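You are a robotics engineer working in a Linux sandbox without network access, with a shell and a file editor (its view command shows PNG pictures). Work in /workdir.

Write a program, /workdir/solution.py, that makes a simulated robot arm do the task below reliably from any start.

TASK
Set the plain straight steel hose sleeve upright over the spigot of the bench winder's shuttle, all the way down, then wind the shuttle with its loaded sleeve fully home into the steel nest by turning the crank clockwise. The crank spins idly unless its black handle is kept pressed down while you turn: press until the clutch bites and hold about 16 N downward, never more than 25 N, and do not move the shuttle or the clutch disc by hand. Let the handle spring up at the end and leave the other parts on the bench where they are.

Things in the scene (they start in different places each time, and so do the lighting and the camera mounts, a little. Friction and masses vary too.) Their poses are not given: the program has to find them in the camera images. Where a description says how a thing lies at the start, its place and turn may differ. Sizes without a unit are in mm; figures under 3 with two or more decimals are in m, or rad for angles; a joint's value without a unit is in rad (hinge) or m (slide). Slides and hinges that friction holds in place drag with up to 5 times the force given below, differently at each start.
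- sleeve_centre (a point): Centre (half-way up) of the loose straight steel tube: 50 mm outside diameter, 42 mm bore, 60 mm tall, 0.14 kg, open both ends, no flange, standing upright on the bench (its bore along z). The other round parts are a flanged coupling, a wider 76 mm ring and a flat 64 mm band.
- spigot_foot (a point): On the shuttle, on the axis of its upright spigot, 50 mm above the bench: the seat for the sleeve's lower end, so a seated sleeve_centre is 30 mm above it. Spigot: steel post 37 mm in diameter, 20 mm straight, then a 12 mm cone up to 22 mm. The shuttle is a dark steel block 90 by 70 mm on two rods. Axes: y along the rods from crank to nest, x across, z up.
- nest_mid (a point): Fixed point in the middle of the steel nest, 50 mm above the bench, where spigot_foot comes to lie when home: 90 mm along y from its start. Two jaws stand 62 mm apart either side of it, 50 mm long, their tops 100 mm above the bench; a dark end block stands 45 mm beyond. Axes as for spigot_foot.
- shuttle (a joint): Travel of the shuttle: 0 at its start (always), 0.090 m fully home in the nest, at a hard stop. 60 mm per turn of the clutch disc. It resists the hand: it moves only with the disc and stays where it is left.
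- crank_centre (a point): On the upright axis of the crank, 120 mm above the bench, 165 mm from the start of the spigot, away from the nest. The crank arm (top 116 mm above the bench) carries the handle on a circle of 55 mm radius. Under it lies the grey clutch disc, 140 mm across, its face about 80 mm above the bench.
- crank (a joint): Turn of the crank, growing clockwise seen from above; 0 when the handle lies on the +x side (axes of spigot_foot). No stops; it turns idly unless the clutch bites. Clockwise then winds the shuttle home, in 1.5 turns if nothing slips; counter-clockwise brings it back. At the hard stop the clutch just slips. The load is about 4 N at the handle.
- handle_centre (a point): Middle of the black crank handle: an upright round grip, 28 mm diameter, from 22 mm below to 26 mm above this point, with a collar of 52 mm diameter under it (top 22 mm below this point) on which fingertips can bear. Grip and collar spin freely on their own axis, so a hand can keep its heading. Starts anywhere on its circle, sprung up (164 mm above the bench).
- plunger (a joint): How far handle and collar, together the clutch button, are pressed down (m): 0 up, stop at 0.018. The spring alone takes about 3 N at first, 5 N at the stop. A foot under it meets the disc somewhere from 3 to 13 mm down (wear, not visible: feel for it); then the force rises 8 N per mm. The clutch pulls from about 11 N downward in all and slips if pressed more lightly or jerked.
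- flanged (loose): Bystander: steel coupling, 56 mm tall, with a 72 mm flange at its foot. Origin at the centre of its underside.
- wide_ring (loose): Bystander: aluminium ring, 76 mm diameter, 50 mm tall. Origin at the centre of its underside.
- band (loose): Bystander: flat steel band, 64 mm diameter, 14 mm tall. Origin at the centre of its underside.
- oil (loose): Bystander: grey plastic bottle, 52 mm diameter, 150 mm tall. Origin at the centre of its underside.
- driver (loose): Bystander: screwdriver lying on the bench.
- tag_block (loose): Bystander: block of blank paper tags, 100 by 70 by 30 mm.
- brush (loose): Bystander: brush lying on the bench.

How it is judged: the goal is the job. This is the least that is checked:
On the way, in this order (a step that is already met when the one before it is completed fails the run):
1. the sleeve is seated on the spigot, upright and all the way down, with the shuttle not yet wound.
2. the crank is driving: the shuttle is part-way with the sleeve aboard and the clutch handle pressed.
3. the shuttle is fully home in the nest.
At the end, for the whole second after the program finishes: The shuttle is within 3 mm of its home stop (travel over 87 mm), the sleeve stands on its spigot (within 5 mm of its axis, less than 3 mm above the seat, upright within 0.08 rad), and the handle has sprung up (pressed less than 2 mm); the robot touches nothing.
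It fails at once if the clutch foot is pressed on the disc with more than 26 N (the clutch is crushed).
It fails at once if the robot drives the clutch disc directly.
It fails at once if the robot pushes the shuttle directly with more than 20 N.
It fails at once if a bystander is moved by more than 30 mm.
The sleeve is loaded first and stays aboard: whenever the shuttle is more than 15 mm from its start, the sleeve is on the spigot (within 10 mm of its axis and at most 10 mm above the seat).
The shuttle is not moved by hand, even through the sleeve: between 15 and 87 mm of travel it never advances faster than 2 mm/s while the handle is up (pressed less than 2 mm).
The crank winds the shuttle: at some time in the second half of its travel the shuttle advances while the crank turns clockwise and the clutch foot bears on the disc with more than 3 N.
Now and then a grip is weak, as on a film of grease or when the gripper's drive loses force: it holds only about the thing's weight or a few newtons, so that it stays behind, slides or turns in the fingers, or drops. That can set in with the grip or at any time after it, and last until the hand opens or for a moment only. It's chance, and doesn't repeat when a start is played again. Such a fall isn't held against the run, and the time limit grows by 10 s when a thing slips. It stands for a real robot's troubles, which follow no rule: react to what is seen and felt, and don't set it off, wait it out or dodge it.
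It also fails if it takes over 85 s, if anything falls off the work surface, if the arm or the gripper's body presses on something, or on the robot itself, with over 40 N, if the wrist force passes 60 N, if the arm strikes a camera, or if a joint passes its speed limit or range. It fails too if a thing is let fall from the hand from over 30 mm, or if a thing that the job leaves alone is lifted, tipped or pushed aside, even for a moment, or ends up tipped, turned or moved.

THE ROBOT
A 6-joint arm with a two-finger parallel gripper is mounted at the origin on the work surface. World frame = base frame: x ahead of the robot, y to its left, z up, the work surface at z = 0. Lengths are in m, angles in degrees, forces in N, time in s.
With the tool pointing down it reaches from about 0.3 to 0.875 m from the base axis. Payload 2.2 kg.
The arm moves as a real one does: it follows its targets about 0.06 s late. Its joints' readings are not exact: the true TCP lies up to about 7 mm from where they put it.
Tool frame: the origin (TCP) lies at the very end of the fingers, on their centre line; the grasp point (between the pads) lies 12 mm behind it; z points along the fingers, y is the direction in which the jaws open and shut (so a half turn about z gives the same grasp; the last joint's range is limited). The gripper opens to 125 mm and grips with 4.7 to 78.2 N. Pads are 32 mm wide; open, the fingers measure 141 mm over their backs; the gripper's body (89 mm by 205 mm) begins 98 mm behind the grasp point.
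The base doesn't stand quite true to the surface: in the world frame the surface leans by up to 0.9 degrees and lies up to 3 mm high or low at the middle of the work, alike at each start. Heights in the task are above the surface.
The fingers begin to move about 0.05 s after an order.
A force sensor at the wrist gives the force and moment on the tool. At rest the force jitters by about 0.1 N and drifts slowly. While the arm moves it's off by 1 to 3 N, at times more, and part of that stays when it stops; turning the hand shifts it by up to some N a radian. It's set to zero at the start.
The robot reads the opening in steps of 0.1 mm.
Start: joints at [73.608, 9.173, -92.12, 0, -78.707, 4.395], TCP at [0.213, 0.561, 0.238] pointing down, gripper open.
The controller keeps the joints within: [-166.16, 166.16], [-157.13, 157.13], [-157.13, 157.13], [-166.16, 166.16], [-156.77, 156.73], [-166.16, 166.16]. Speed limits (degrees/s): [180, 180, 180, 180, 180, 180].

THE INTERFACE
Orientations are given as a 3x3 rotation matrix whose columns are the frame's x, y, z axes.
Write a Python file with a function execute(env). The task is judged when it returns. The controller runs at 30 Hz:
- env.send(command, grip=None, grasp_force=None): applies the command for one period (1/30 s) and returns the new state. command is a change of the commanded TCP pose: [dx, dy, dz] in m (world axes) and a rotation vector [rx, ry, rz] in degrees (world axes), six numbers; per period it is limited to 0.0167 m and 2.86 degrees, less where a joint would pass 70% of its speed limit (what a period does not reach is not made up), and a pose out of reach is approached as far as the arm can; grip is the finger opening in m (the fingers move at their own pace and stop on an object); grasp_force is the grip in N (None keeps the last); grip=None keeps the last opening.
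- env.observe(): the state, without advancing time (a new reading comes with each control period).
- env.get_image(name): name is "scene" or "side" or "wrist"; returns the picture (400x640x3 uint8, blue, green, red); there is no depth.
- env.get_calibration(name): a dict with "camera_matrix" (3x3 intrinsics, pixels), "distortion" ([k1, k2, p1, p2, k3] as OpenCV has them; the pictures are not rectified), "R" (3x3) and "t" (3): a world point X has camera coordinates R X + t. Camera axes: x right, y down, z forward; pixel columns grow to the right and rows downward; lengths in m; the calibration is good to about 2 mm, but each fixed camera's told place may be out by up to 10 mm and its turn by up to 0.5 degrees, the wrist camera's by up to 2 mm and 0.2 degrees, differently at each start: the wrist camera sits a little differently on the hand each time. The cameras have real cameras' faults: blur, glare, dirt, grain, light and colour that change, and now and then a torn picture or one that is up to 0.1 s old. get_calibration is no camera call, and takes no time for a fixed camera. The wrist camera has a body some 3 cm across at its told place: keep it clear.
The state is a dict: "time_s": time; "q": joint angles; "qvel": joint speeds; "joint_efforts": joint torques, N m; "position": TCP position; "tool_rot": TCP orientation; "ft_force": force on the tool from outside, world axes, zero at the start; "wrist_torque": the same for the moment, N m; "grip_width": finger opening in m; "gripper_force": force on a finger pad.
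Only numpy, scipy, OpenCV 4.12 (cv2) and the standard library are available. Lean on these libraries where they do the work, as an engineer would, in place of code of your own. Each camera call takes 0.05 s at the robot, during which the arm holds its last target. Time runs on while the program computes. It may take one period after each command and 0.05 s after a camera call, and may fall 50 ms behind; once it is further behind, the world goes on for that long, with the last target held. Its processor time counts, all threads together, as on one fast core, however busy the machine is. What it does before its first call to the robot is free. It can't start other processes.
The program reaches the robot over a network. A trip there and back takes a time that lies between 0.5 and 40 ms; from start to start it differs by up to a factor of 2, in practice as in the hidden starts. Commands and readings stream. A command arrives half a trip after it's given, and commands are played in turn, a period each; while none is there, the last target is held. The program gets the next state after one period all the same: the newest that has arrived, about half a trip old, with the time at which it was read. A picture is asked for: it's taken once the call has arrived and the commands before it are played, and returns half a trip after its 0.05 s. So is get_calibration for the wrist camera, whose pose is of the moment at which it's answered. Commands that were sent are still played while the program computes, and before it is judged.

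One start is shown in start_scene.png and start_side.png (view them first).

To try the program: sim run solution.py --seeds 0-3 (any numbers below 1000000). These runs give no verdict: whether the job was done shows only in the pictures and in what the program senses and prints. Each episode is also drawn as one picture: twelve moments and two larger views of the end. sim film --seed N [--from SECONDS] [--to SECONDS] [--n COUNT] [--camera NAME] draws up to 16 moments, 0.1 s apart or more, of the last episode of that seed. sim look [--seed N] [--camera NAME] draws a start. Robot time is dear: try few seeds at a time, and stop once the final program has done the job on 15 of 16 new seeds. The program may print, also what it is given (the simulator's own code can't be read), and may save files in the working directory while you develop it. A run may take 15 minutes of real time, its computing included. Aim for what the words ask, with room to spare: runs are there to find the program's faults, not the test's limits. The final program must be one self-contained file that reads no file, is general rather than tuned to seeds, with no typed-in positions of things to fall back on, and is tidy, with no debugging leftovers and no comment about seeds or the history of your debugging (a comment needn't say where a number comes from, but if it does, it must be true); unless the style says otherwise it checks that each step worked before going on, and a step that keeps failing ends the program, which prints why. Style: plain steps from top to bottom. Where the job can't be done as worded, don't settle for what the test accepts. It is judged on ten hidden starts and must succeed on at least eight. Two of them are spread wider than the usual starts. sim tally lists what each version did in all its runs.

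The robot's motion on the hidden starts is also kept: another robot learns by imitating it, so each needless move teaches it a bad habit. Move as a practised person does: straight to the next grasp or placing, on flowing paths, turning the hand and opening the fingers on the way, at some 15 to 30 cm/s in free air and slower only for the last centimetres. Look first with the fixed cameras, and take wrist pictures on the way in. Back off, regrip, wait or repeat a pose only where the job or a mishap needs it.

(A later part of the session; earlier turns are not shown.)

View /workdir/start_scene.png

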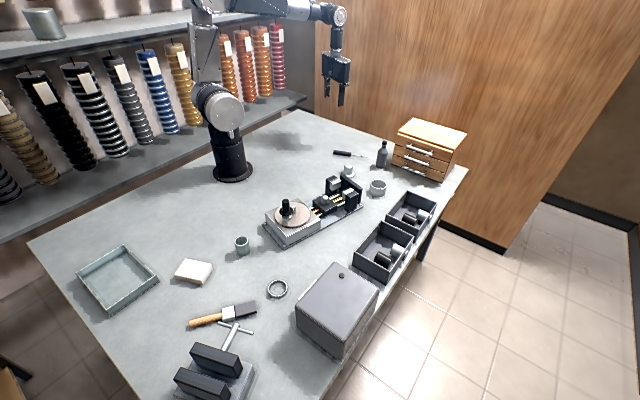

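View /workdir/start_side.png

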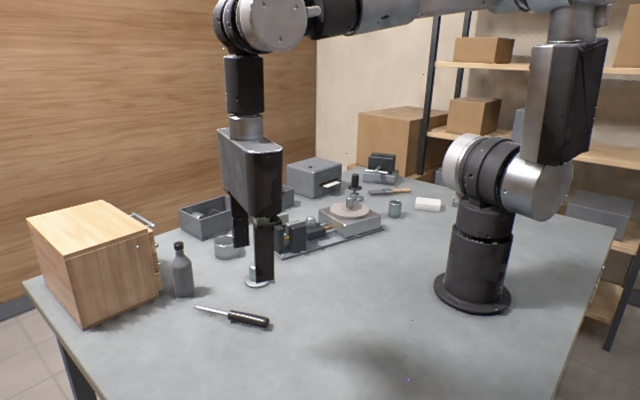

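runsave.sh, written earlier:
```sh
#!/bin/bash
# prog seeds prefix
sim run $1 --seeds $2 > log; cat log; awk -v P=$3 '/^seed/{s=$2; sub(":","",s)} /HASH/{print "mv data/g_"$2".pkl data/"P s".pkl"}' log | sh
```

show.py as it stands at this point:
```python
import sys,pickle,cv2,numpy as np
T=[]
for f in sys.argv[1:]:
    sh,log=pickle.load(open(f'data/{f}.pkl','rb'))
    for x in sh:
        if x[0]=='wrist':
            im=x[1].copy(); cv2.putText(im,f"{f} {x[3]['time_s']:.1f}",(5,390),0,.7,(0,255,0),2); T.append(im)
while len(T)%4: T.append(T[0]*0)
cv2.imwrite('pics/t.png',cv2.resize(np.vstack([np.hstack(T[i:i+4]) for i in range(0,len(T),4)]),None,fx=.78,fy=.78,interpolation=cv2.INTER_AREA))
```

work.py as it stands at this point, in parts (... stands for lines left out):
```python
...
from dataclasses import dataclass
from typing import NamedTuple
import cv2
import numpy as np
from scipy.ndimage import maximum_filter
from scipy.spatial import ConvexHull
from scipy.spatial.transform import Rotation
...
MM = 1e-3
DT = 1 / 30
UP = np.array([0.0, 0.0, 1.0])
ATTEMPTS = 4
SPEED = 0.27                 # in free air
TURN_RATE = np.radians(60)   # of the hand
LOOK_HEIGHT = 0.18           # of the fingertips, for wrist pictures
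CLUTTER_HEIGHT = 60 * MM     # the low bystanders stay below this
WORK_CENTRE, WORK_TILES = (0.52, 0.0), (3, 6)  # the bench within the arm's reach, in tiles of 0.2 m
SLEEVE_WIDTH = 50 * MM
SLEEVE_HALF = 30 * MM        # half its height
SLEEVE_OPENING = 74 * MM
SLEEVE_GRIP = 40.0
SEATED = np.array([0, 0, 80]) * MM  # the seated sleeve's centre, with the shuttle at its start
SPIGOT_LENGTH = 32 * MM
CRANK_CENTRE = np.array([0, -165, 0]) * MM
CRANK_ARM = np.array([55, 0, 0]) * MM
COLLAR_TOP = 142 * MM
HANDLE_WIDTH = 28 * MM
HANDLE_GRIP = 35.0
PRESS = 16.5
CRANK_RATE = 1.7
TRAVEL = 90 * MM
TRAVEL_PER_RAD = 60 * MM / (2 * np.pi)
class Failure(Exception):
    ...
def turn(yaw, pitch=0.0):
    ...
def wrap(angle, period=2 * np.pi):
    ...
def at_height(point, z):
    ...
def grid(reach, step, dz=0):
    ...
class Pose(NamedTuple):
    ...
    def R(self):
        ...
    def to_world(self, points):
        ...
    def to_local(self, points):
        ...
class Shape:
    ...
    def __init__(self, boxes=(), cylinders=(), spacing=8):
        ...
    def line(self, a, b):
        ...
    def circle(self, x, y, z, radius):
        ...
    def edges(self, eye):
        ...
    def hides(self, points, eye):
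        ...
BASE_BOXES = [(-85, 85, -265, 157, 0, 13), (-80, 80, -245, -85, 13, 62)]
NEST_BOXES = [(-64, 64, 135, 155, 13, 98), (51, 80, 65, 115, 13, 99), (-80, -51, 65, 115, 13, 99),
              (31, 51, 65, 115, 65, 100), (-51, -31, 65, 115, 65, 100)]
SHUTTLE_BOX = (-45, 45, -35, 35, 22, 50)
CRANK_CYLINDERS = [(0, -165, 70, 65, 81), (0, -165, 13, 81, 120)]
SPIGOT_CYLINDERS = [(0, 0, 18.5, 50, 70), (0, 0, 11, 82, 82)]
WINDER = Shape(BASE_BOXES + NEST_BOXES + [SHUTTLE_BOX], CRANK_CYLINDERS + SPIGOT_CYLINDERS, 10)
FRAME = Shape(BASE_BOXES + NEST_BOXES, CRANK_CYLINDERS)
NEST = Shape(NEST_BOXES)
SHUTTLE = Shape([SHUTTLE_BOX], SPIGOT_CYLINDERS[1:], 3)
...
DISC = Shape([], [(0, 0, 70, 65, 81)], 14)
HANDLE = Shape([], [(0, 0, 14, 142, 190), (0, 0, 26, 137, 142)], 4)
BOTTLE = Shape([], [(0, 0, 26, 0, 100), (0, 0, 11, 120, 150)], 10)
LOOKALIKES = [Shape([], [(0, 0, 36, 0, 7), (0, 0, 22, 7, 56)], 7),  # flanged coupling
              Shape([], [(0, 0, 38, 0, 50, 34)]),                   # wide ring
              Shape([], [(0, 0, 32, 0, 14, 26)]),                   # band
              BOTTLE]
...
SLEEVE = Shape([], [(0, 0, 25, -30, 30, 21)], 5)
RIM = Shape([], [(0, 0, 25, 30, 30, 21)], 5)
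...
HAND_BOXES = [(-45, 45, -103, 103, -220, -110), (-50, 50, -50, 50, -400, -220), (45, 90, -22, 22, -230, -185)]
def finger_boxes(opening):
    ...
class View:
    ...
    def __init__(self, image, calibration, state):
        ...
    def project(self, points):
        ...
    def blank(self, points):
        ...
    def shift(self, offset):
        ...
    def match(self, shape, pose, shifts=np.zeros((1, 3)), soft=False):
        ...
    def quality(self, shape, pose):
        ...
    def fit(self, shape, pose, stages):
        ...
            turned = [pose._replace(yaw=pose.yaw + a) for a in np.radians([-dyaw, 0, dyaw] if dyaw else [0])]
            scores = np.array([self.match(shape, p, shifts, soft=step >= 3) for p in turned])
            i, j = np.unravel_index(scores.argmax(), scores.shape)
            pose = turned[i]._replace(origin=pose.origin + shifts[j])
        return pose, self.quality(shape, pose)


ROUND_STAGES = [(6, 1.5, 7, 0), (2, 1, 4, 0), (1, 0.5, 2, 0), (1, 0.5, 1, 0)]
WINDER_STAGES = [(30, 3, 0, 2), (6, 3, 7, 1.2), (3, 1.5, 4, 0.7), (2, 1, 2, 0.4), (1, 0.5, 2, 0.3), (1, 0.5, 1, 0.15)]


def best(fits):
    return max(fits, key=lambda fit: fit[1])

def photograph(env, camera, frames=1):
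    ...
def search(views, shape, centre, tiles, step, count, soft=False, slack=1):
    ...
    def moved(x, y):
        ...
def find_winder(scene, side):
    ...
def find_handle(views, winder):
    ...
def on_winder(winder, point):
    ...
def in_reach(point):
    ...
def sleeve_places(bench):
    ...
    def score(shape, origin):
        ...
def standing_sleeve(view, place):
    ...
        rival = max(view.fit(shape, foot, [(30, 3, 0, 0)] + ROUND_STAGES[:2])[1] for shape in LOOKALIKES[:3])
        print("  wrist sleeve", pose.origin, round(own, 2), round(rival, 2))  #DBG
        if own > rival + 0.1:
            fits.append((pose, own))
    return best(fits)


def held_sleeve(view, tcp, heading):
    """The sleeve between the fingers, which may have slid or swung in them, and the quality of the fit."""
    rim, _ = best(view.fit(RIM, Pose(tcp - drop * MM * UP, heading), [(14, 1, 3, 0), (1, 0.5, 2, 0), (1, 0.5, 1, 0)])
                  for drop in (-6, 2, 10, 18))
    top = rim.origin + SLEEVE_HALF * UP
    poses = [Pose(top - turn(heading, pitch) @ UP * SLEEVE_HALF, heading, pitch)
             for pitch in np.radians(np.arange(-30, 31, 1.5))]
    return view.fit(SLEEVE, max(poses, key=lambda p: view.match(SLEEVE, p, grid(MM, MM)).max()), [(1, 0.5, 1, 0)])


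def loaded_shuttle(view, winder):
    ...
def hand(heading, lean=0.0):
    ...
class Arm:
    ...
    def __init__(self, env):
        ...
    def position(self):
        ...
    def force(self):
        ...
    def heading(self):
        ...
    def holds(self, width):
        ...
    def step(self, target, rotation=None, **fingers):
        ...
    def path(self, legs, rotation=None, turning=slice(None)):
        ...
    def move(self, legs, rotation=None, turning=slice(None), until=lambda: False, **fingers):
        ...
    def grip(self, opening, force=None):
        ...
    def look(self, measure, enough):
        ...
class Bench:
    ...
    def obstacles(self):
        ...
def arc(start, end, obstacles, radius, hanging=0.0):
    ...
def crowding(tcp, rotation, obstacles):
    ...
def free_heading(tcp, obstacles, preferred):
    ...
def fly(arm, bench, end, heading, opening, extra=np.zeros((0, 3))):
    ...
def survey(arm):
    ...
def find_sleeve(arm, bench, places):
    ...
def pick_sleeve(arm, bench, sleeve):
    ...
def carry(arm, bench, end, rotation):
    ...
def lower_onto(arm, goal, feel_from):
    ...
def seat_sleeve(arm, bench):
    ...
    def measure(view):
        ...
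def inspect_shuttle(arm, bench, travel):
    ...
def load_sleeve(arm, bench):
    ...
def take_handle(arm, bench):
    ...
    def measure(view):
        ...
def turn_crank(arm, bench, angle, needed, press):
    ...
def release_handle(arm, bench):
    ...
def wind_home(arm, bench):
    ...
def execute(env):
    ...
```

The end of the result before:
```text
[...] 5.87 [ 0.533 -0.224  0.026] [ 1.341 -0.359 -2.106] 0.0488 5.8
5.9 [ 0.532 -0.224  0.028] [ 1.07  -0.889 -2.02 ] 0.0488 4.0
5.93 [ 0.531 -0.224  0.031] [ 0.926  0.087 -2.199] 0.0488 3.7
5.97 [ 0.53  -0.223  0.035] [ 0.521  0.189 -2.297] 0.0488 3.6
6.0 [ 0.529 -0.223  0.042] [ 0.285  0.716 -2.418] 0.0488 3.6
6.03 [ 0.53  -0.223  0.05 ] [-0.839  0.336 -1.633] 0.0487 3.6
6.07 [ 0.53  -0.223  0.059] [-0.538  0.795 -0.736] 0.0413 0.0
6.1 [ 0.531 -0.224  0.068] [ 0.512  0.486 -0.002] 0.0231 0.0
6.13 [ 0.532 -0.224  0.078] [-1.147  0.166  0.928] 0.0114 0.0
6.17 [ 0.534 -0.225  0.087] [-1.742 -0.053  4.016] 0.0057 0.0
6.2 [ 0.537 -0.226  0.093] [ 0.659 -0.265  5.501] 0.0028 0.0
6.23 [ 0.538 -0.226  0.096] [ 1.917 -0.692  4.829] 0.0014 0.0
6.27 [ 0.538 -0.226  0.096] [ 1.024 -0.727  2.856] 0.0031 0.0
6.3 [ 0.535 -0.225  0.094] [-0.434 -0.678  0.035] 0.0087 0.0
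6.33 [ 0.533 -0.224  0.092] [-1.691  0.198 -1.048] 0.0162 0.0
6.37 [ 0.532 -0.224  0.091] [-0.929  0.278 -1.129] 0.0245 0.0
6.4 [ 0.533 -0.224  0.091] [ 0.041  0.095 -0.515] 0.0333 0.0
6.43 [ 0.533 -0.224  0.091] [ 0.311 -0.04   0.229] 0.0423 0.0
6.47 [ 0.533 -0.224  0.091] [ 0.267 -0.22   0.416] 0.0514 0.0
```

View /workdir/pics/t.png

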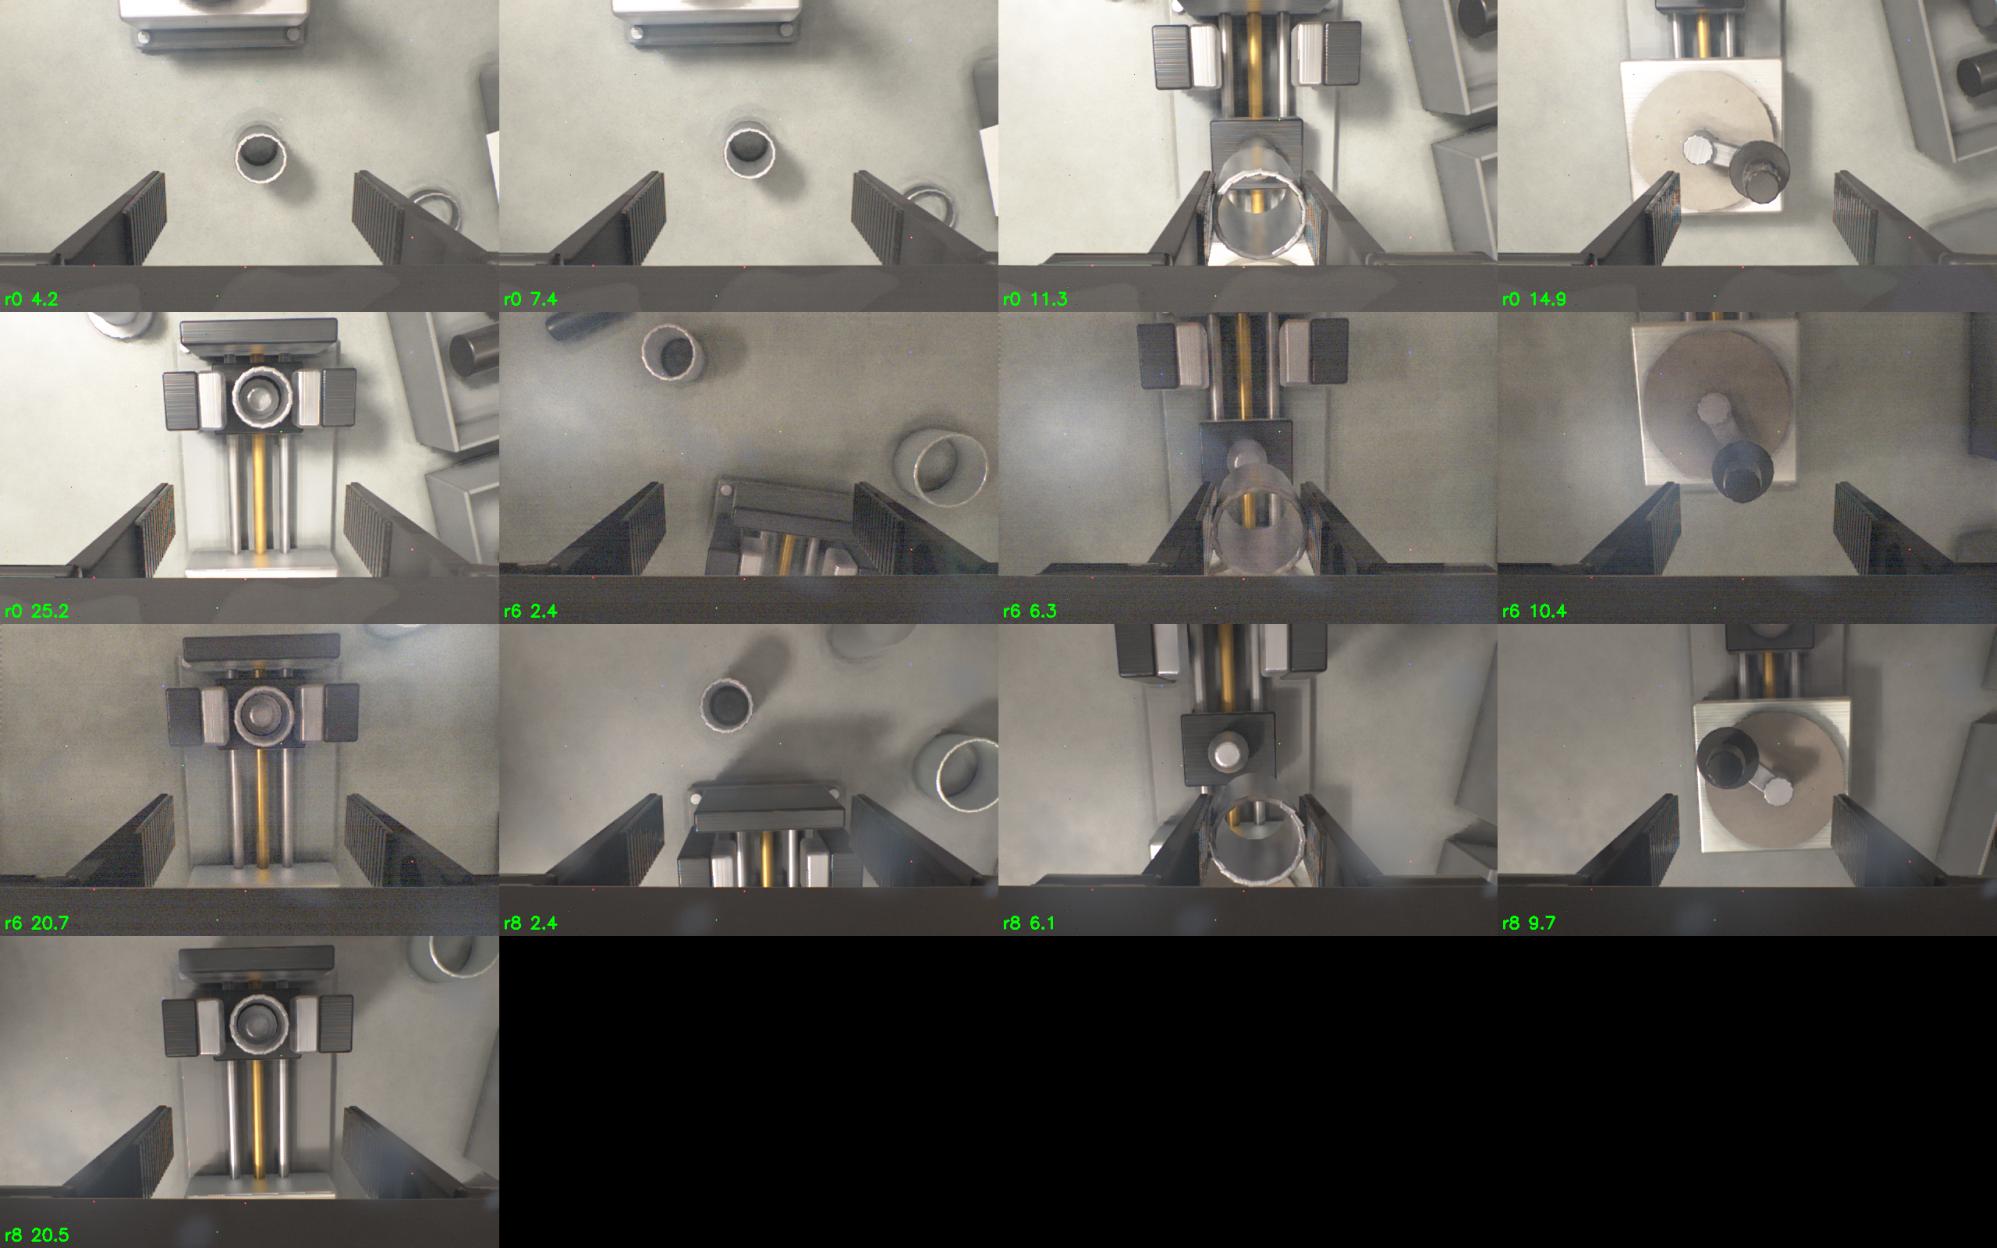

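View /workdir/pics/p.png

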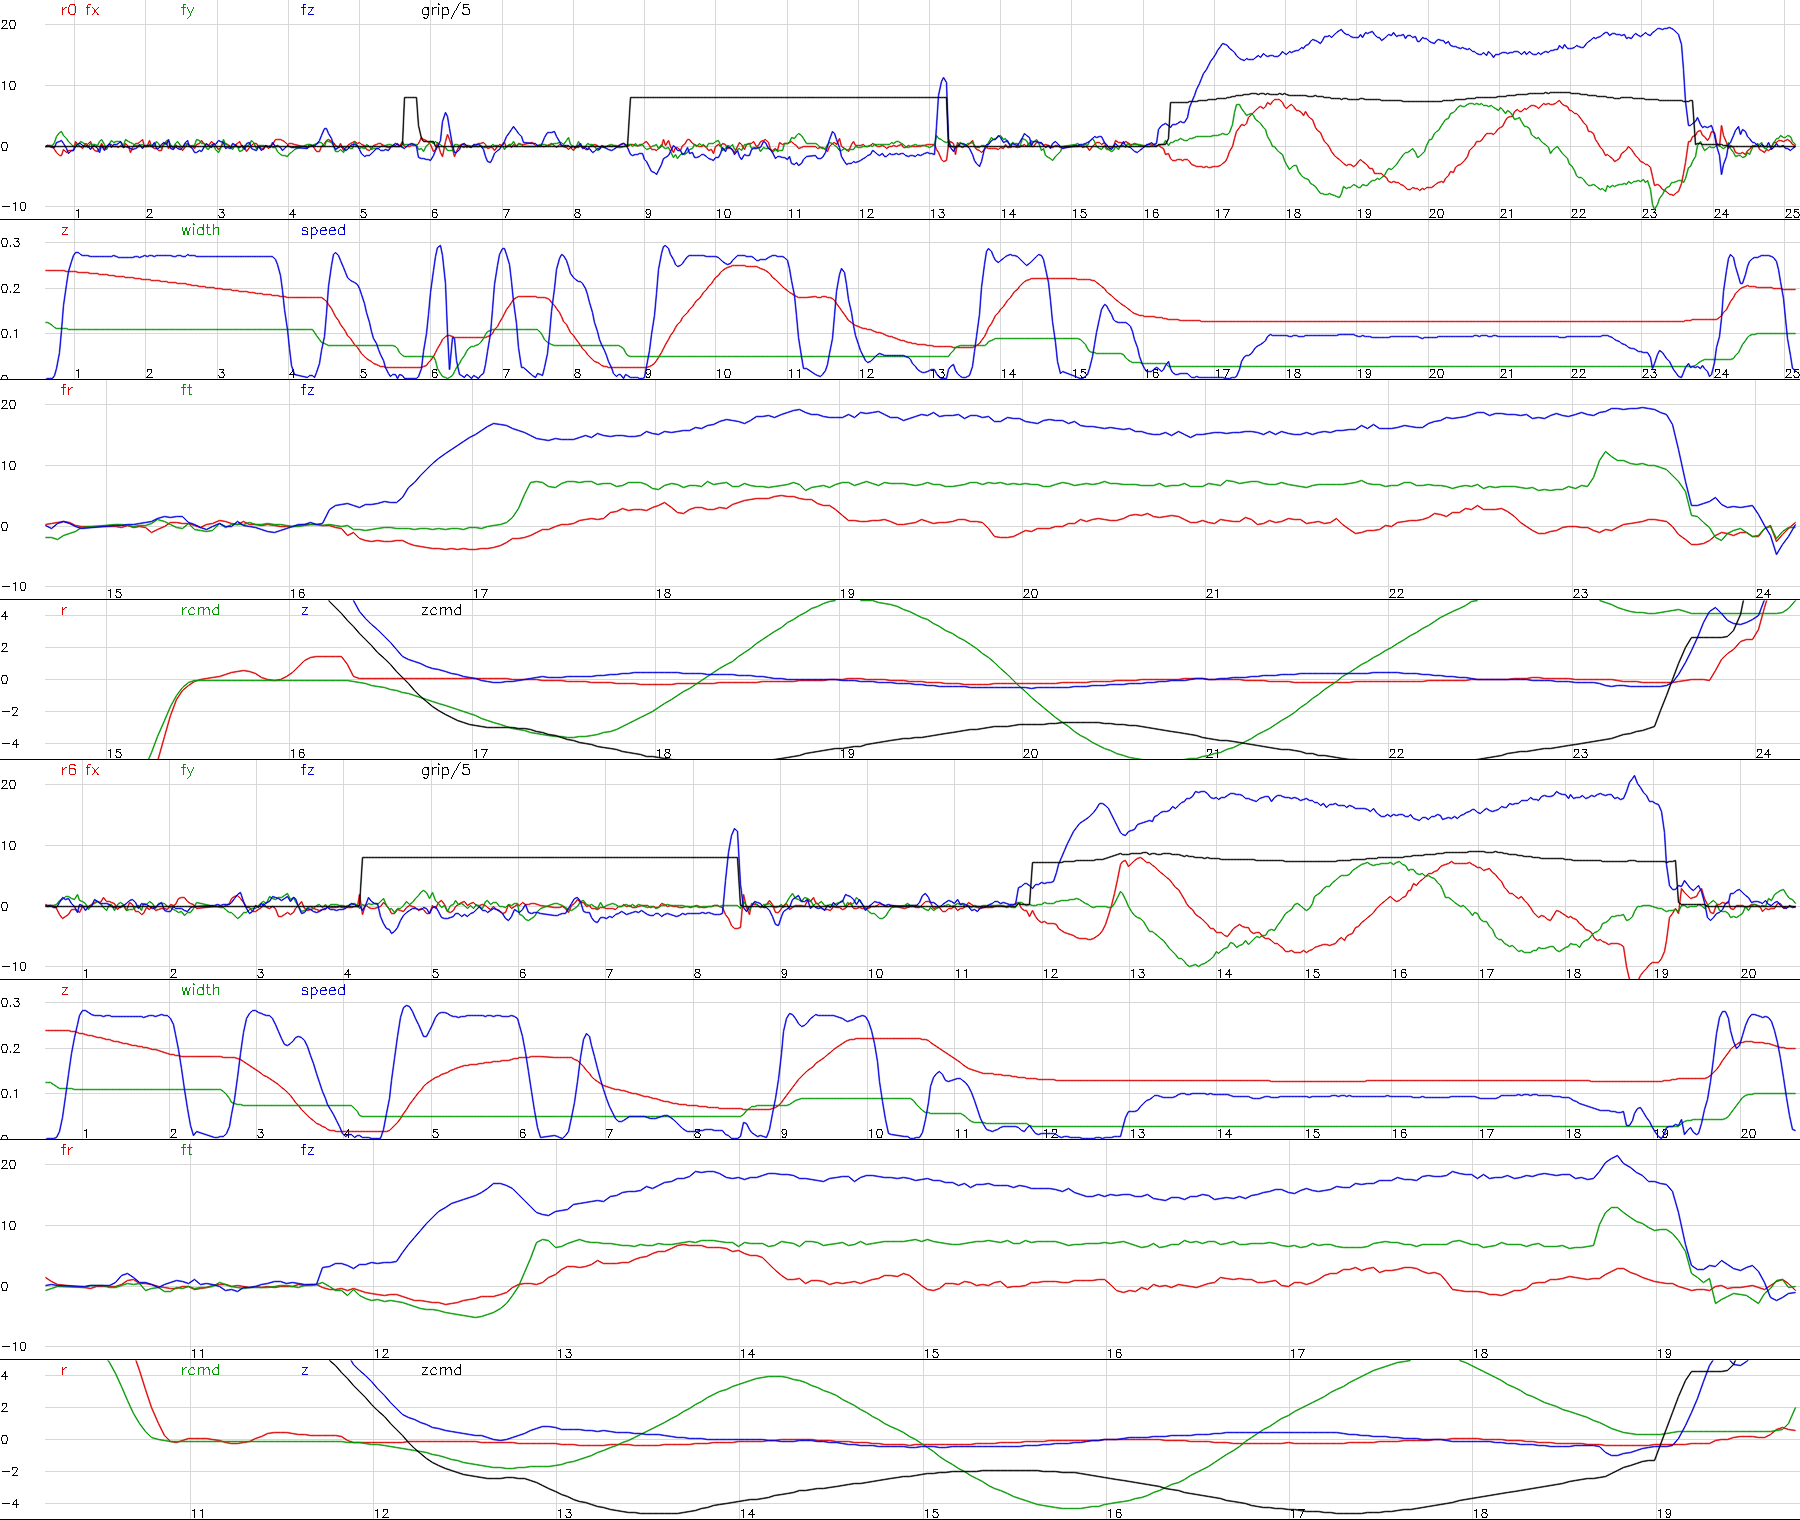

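```bash
cd /workdir; cat > tail_drop.py <<'E'

_Rec=Rec
class Rec(_Rec):
    n=0; dropped=0
    def send(s,c,**k):
        st=s.e.observe()
        if not hasattr(s,'when'):
            h=int(hashlib.md5(s.shots[0][1].tobytes()).hexdigest()[:6],16); s.when=WHEN[h%len(WHEN)]; s.p0=None
        if s.dropped==0 and abs(st['grip_width']-.05)<.003 and st['gripper_force']>20:
            if s.p0 is None: s.p0=st['position']
            d=np.linalg.norm((st['position']-s.p0)[:2])/np.linalg.norm((BENCH[0].winder.origin-s.p0)[:2])
            if d>s.when: s.dropped=1; builtins.print('FORCED DROP',s.when,st['time_s'],st['position'])
        if 0<s.dropped<8:
            k=dict(grip=.053 if s.dropped<6 else 0); s.dropped+=1
        return _Rec.send(s,c,**k)
BENCH=[]
_survey=survey
def survey(arm):
    BENCH.append(_survey(arm)); return BENCH[0]
WHEN=[.05,.15,.3,.5,.7,.9]
E
cat > tail_stop.py <<'E'
_fs=find_sleeve; CALLS=[]
def find_sleeve(arm,bench,places):
    if arm.env.dropped:
        fly(arm,bench,at_height(arm.target,.27),bench.heading,.125)
        for i in range(2):
            for _ in range(15): arm.step(arm.target)
            for n in ('wrist','scene','side'): photograph(arm.env,n,1)
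        raise Failure('survey only')
    return _fs(arm,bench,places)
E
cat work.py tail.py tail_drop.py tail_stop.py > dev.py; ./runsave.sh dev.py 9-15,3 d | grep -e seed -e DROP -e Trace -e Error| grep -v drawn
python3 - <<'E'
import pickle,cv2,numpy as np
T=[]
for s in (3,9,10,11,12,13,14,15):
    sh,log=pickle.load(open(f'data/d{s}.pkl','rb'))
    a=sh[-3][1].copy(); b=cv2.resize(sh[-2][1][130:330,180:440],None,fx=2,fy=2)[:, :360+160]
    cv2.putText(a,str(s),(5,390),0,.7,(0,255,0),2); T.append(np.hstack([a,b]))
cv2.imwrite('pics/t.png',cv2.resize(np.vstack([np.hstack(T[i:i+2]) for i in range(0,8,2)]),None,fx=.85,fy=.85))
E
```

View /workdir/pics/t.png

```text
seed 9: ran (12.93 s, 0.38 s of it while the program computed)
    FORCED DROP 0.5 7.2167 [ 0.4444 -0.0869  0.2472]
seed 10: ran (10.78 s, 0.26 s of it while the program computed)
    FORCED DROP 0.05 6.6083 [ 0.5563 -0.2371  0.1427]
seed 11: ran (13.84 s, 0.29 s of it while the program computed)
    FORCED DROP 0.9 8.1 [0.5166 0.1002 0.1978]
seed 12: ran (13.83 s, 0.26 s of it while the program computed)
    FORCED DROP 0.7 8.2833 [ 0.5738 -0.031   0.2463]
seed 13: ran (11.84 s, 0.4 s of it while the program computed)
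    FORCED DROP 0.3 7.6417 [ 0.5568 -0.2273  0.2138]
seed 14: ran (11.84 s, 0.2 s of it while the program computed)
    FORCED DROP 0.3 7.625 [ 0.5213 -0.2554  0.1807]
seed 15: ran (13.02 s, 0.34 s of it while the program computed)
    FORCED DROP 0.7 8.7417 [ 0.5274 -0.1029  0.2502]
seed 3: ran (11.15 s, 0.26 s of it while the program computed)
    FORCED DROP 0.15 6.9 [ 0.4256 -0.2107  0.1996]
```

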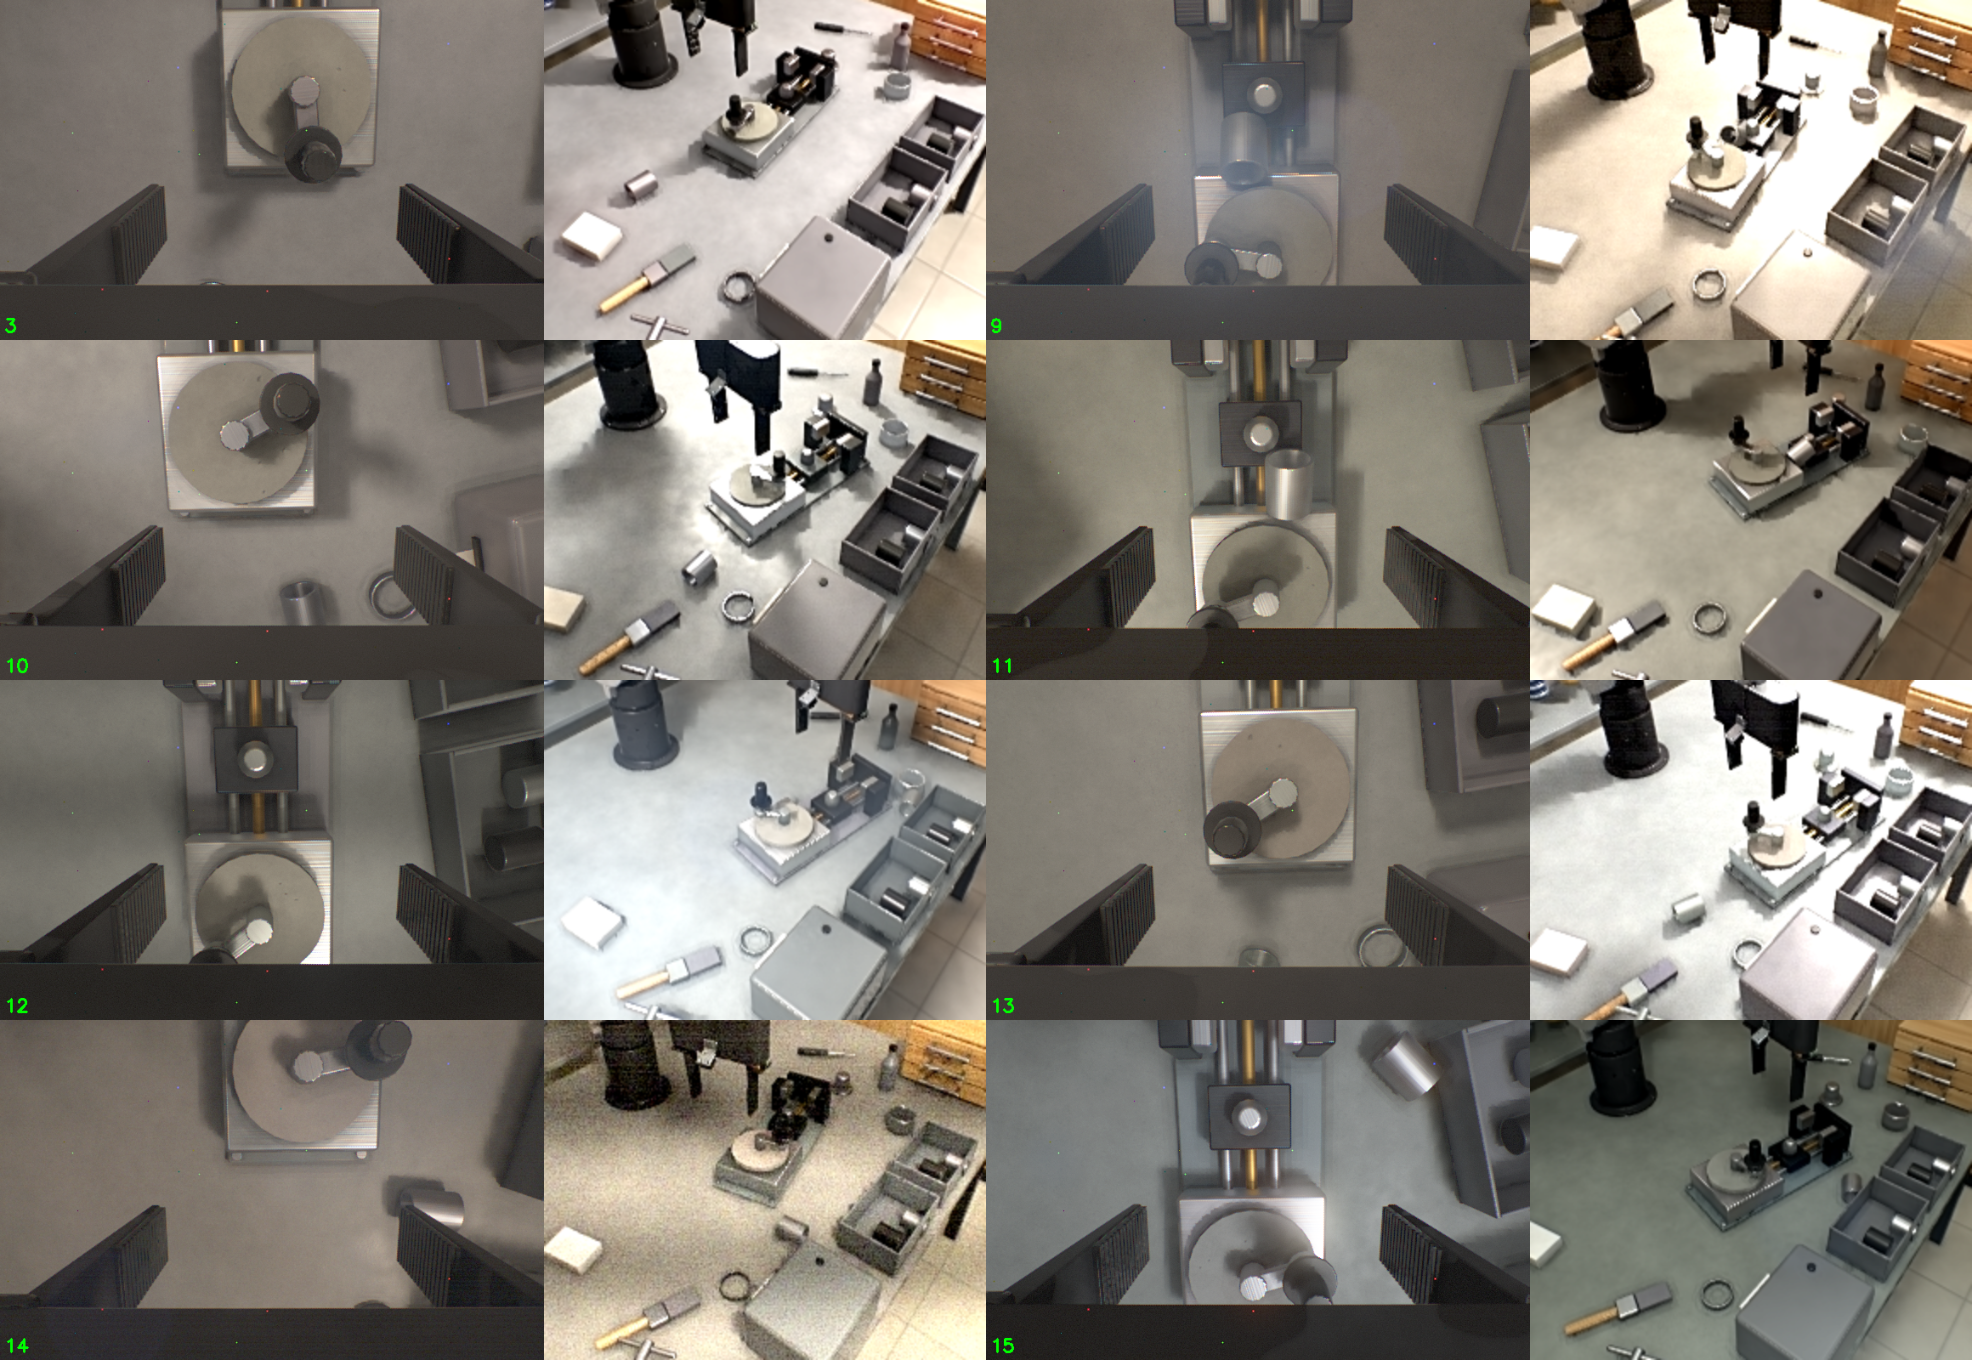

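```bash
cd /workdir; python3 - <<'E'
s=open('work.py').read()
s=s.replace('''ROUND_STAGES =''','''class Change(NamedTuple):
    """Two views of one fixed camera, matching only what is new in the later one."""
    now: View
    before: View

    def match(self, *args):
        return self.now.match(*args) - self.before.match(*args).clip(0)


ROUND_STAGES =''',1)
s=s.replace('''def held_sleeve(''','''def fallen_places(env, bench):
    """Places where the fixed cameras show something new that is shaped like the sleeve, the likeliest first."""
    changes = []
    for camera, before in zip(("scene", "side"), bench.views):
        now = photograph(env, camera, 3)
        now.shift(before.eye - now.eye)
        changes.append(Change(now, before))
    attitudes = [(0, 0)] + [(yaw, np.pi / 2) for yaw in np.radians(np.arange(0, 180, 20))]
    found = []
    for yaw, pitch in attitudes:
        for z, centre, tiles in ((25 * MM, WORK_CENTRE, WORK_TILES), (75 * MM, bench.winder.origin, (1, 3))):
            around = Pose(at_height(centre, z), yaw, pitch)
            found += search(changes, SLEEVE, around, tiles, 5 * MM, 2, slack=3)
    places = []
    for pose, _ in sorted(found, key=lambda fit: -fit[1]):
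        if in_reach(pose.origin) and all(np.linalg.norm((pose.origin - p)[:2]) > 0.08 for p in places):
            places.append(pose.origin)
            print("  fallen", pose.origin, np.degrees(pose[1:]), _)  #DBG
    return places[:3]


def fallen_sleeve(view, place):
    """The sleeve near place in a wrist picture, however it lies, and the quality of the fit."""
    shifts = grid(45 * MM, 3 * MM)
    guesses = []
    for z in np.array([20, 45, 70]) * MM:
        for yaw in np.radians(np.arange(0, 180, 12)):
            for pitch in np.radians([-65, -40, -15, 15, 40, 65, 90]):
                scores = view.match(SLEEVE, Pose(at_height(place, z), yaw, pitch), shifts, soft=True)
                guesses.append((Pose(at_height(place, z) + shifts[scores.argmax()], yaw, pitch), scores.max()))
    fits = []
    for pose, _ in sorted(guesses, key=lambda guess: -guess[1])[:10]:
        for stage in [(4, 1, 8, 5), (2, 1, 5, 3), (2, 1, 3, 2), (1, 0.5, 2, 1)]:
            tilted = [pose._replace(pitch=pose.pitch + a) for a in np.radians([-2, 0, 2]) * stage[3]]
            pose, quality = best(view.fit(SLEEVE, p, [stage]) for p in tilted)
        fits.append((pose, quality))
    return best(fits)


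def held_sleeve(''',1)
open('work.py','w').write(s)
E
cat > t5.py <<'E'
import work as S, numpy as np, time, pickle,cv2
np.set_printoptions(precision=3,suppress=True)
class Env:
    def __init__(s,sh): s.d={x[0]:x for x in sh}; s.st=sh[-1][3]
    def get_image(s,n): return s.d[n][1]
    def get_calibration(s,n): return s.d[n][2]
    def observe(s): return s.st
T=[]
for s in (3,9,10,11,12,13,14,15):
    print('==',s); sh,log=pickle.load(open(f'data/d{s}.pkl','rb'))
    b=S.survey(S.Arm(Env(sh[:4]))); t=time.process_time(); P=S.fallen_places(Env(sh[-3:]),b); print(time.process_time()-t)
    v=S.View(*sh[-3][1:4]); im=sh[-3][1].copy()
    for j,p in enumerate([P[0],b.winder.to_world([0,.03,0]),b.winder.to_world([0,-.17,0]),b.winder.to_world([0,.09,0])]):
        t=time.process_time(); q,sc=S.fallen_sleeve(v,p); print('   wrist',q.origin,np.degrees(q[1:]),round(sc,2),round(time.process_time()-t,2))
        for u in v.project(q.to_world(S.SLEEVE.edges(q.to_local(v.eye))[0])): cv2.circle(im,tuple(u.round().astype(int)),1,(0,0,255) if j==0 else (255,0,0),-1)
    T.append(im)
T.append(im*0)
cv2.imwrite('pics/t.png',np.vstack([np.hstack(T[i:i+3]) for i in range(0,9,3)]))
E
python3 t5.py
```

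View /workdir/pics/t.png

```text
== 3
winder Pose(origin=array([0.462, 0.105, 0.   ]), yaw=np.float64(0.05235987755982989), pitch=0.0) 0.5988311767578125
bottle [0.613 0.478 0.   ] 0.50281066
  fallen [ 0.373 -0.343  0.025] [80. 90.] 0.6831895
  fallen [0.608 0.223 0.025] [40. 90.] 0.34077844
  fallen [0.52  0.297 0.075] [40. 90.] 0.3018271
  fallen [ 0.403 -0.212  0.025] [120.  90.] 0.1997034
  fallen [0.657 0.098 0.025] [160.  90.] 0.16614337
  fallen [0.44  0.277 0.075] [100.  90.] 0.14820266
  fallen [0.39  0.402 0.075] [40. 90.] 0.14612761
  fallen [0.515 0.192 0.075] [ 0. 90.] 0.109022535
2.664603854
   wrist [ 0.337 -0.333  0.01 ] [ 93. -59.] 0.88 1.28
   wrist [0.498 0.076 0.034] [109. -73.] 0.44 1.52
   wrist [ 0.441 -0.089  0.031] [51. 98.] 0.77 1.07
   wrist [0.403 0.148 0.002] [-11. -87.] 0.0 1.41
== 9
winder Pose(origin=array([0.492, 0.014, 0.   ]), yaw=np.float64(0.15707963267948966), pitch=0.0) 0.6993221640586853
bottle [0.593 0.492 0.   ] 0.6324218
  fallen [0.549 0.202 0.075] [40. 90.] 0.37771532
  fallen [ 0.444 -0.033  0.075] [140.  90.] 0.36976618
  fallen [0.613 0.138 0.025] [40. 90.] 0.36765188
  fallen [0.478 0.318 0.025] [0. 0.] 0.3529656
  fallen [0.318 0.312 0.025] [40. 90.] 0.34117043
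  fallen [ 0.583 -0.122  0.025] [ 0. 90.] 0.3019496
  fallen [ 0.417 -0.598  0.025] [20. 90.] 0.22379816
  fallen [0.788 0.058 0.025] [80. 90.] 0.20742214
  fallen [0.682 0.018 0.025] [100.  90.] 0.16305652
3.2364729830000005
   wrist [0.591 0.148 0.029] [31. 74.] 0.39 1.75
   wrist [0.48  0.075 0.065] [100.  78.] 1.18 1.26
   wrist [ 0.516 -0.173  0.069] [26. 94.] 0.66 1.07
   wrist [0.479 0.077 0.067] [100.  78.] 1.26 1.24
== 10
winder Pose(origin=array([0.584, 0.08 , 0.   ]), yaw=np.float64(-0.2181661564992912), pitch=0.0) 0.7282379865646362
bottle [0.562 0.463 0.   ] 0.7925817
  fallen [ 0.573 -0.312  0.025] [100.  90.] 0.6096251
  fallen [0.247 0.482 0.025] [40. 90.] 0.43077597
  fallen [ 0.502 -0.202  0.075] [100.  90.] 0.37643993
  fallen [0.662 0.273 0.075] [20. 90.] 0.36884433
  fallen [0.507 0.083 0.075] [40. 90.] 0.35395253
  fallen [0.738 0.128 0.025] [60. 90.] 0.33218506
  fallen [0.652 0.193 0.075] [60. 90.] 0.32353103
  fallen [0.693 0.348 0.025] [20. 90.] 0.30460095
  fallen [0.613 0.103 0.025] [80. 90.] 0.2972706
  fallen [0.703 0.022 0.025] [100.  90.] 0.29350215
2.9256827140000006
   wrist [ 0.567 -0.294  0.057] [ 93. -57.] 1.02 1.2
   wrist [0.536 0.061 0.002] [-11. -87.] 0.0 1.82
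   wrist [ 0.578 -0.135  0.055] [-11.  84.] 0.94 1.68
   wrist [0.549 0.122 0.002] [-11. -87.] 0.0 1.98
== 11
winder Pose(origin=array([0.53 , 0.134, 0.   ]), yaw=np.float64(-0.296705972839036), pitch=0.0) 0.706112802028656
bottle [0.552 0.453 0.   ] 0.70670104
  fallen [0.568 0.028 0.025] [0. 0.] 0.4058258
  fallen [0.503 0.102 0.075] [0. 0.] 0.3787861
  fallen [0.363 0.417 0.025] [40. 90.] 0.36835137
  fallen [0.588 0.122 0.075] [40. 90.] 0.36402708
  fallen [0.802 0.007 0.025] [60. 90.] 0.33105075
  fallen [0.583 0.257 0.075] [60. 90.] 0.32313582
  fallen [0.242 0.503 0.025] [20. 90.] 0.27659225
  fallen [0.677 0.003 0.025] [ 0. 90.] 0.27331987
  fallen [0.708 0.173 0.025] [60. 90.] 0.27105147
  fallen [0.518 0.208 0.025] [140.  90.] 0.26753995
4.117890521
   wrist [0.56  0.078 0.038] [164.  92.] 0.79 1.7
   wrist [0.553 0.214 0.068] [75. 76.] 1.4 1.74
   wrist [0.519 0.01  0.035] [25. 96.] 0.72 1.7
   wrist [0.553 0.214 0.066] [75. 76.] 1.4 1.63
== 12
winder Pose(origin=array([0.613, 0.1  , 0.   ]), yaw=np.float64(-0.20071286397934793), pitch=0.0) 0.6919601559638977
bottle [0.573 0.468 0.   ] 0.6187193
  fallen [0.551 0.213 0.075] [0. 0.] 0.3250842
  fallen [0.547 0.517 0.025] [20. 90.] 0.32405028
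  fallen [0.503 0.323 0.025] [0. 0.] 0.29594687
  fallen [0.748 0.247 0.025] [120.  90.] 0.29067862
  fallen [0.748 0.118 0.025] [0. 0.] 0.289272
  fallen [ 0.713 -0.037  0.025] [100.  90.] 0.24037471
  fallen [0.628 0.147 0.025] [60. 90.] 0.22626902
  fallen [0.631 0.043 0.075] [100.  90.] 0.22610438
  fallen [0.596 0.393 0.075] [20. 90.] 0.21414575
  fallen [0.463 0.512 0.025] [120.  90.] 0.20142731
3.8575105500000006
   wrist [0.573 0.185 0.035] [170.  88.] 0.89 1.76
   wrist [0.609 0.123 0.065] [169.  94.] 1.17 1.52
   wrist [ 0.609 -0.055  0.075] [-10.  82.] 0.96 1.55
   wrist [0.605 0.189 0.002] [77. 78.] 1.19 1.84
== 13
winder Pose(origin=array([0.637, 0.074, 0.   ]), yaw=np.float64(-0.15707963267948966), pitch=0.0) 0.6202203631401062
bottle [0.593 0.463 0.   ] 0.66639555
  fallen [ 0.542 -0.312  0.025] [60. 90.] 0.6262604
  fallen [0.728 0.168 0.025] [60. 90.] 0.31927913
  fallen [0.258 0.557 0.025] [40. 90.] 0.30626324
  fallen [0.638 0.133 0.025] [80. 90.] 0.24103458
  fallen [0.6   0.257 0.075] [40. 90.] 0.21784414
  fallen [0.802 0.113 0.025] [100.  90.] 0.21033864
  fallen [0.735 0.052 0.075] [ 0. 90.] 0.18103215
3.729299638999997
   wrist [ 0.545 -0.314  0.005] [ 65. -59.] 0.79 1.73
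   wrist [0.611 0.053 0.023] [13. 88.] 0.54 1.87
   wrist [ 0.658 -0.136  0.049] [ 80. -77.] 0.96 1.48
   wrist [0.598 0.116 0.002] [-11. -87.] 0.0 1.77
== 14
winder Pose(origin=array([0.475, 0.125, 0.   ]), yaw=np.float64(0.2181661564992912), pitch=0.0) 0.6523652672767639
bottle [0.583 0.497 0.   ] 0.6623049
  fallen [ 0.753 -0.122  0.025] [40. 90.] 0.4771643
  fallen [0.268 0.138 0.025] [40. 90.] 0.37354827
  fallen [0.472 0.273 0.075] [60. 90.] 0.34010002
  fallen [0.532 0.217 0.025] [60. 90.] 0.31812283
  fallen [ 0.223 -0.552  0.025] [80. 90.] 0.2492097
  fallen [ 0.748 -0.203  0.025] [120.  90.] 0.23756719
  fallen [0.387 0.098 0.075] [40. 90.] 0.21433511
  fallen [0.572 0.148 0.075] [80. 90.] 0.17468786
3.699942567000008
   wrist [ 0.785 -0.141  0.036] [84. 90.] 0.98 1.67
   wrist [0.412 0.108 0.002] [-11. -87.] 0.0 1.72
   wrist [ 0.523 -0.082  0.073] [103.  96.] 0.9 1.46
   wrist [0.398 0.169 0.002] [-11. -87.] 0.0 1.85
== 15
winder Pose(origin=array([0.574, 0.054, 0.   ]), yaw=np.float64(-0.2792526803190928), pitch=0.0) 0.7128239870071411
bottle [0.557 0.503 0.   ] 0.69282424
  fallen [0.748 0.052 0.025] [0. 0.] 0.42704636
  fallen [0.358 0.307 0.025] [40. 90.] 0.32043037
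  fallen [0.627 0.137 0.075] [0. 0.] 0.26860392
  fallen [0.557 0.237 0.075] [40. 90.] 0.24801284
  fallen [ 0.808 -0.088  0.025] [160.  90.] 0.20668969
3.9711086269999925
   wrist [0.748 0.068 0.012] [121.  90.] 0.87 1.71
   wrist [0.582 0.125 0.065] [76. 78.] 1.49 1.65
   wrist [ 0.555 -0.073  0.052] [ 94. -67.] 0.7 1.62
   wrist [0.582 0.125 0.065] [76. 78.] 1.48 1.59
```

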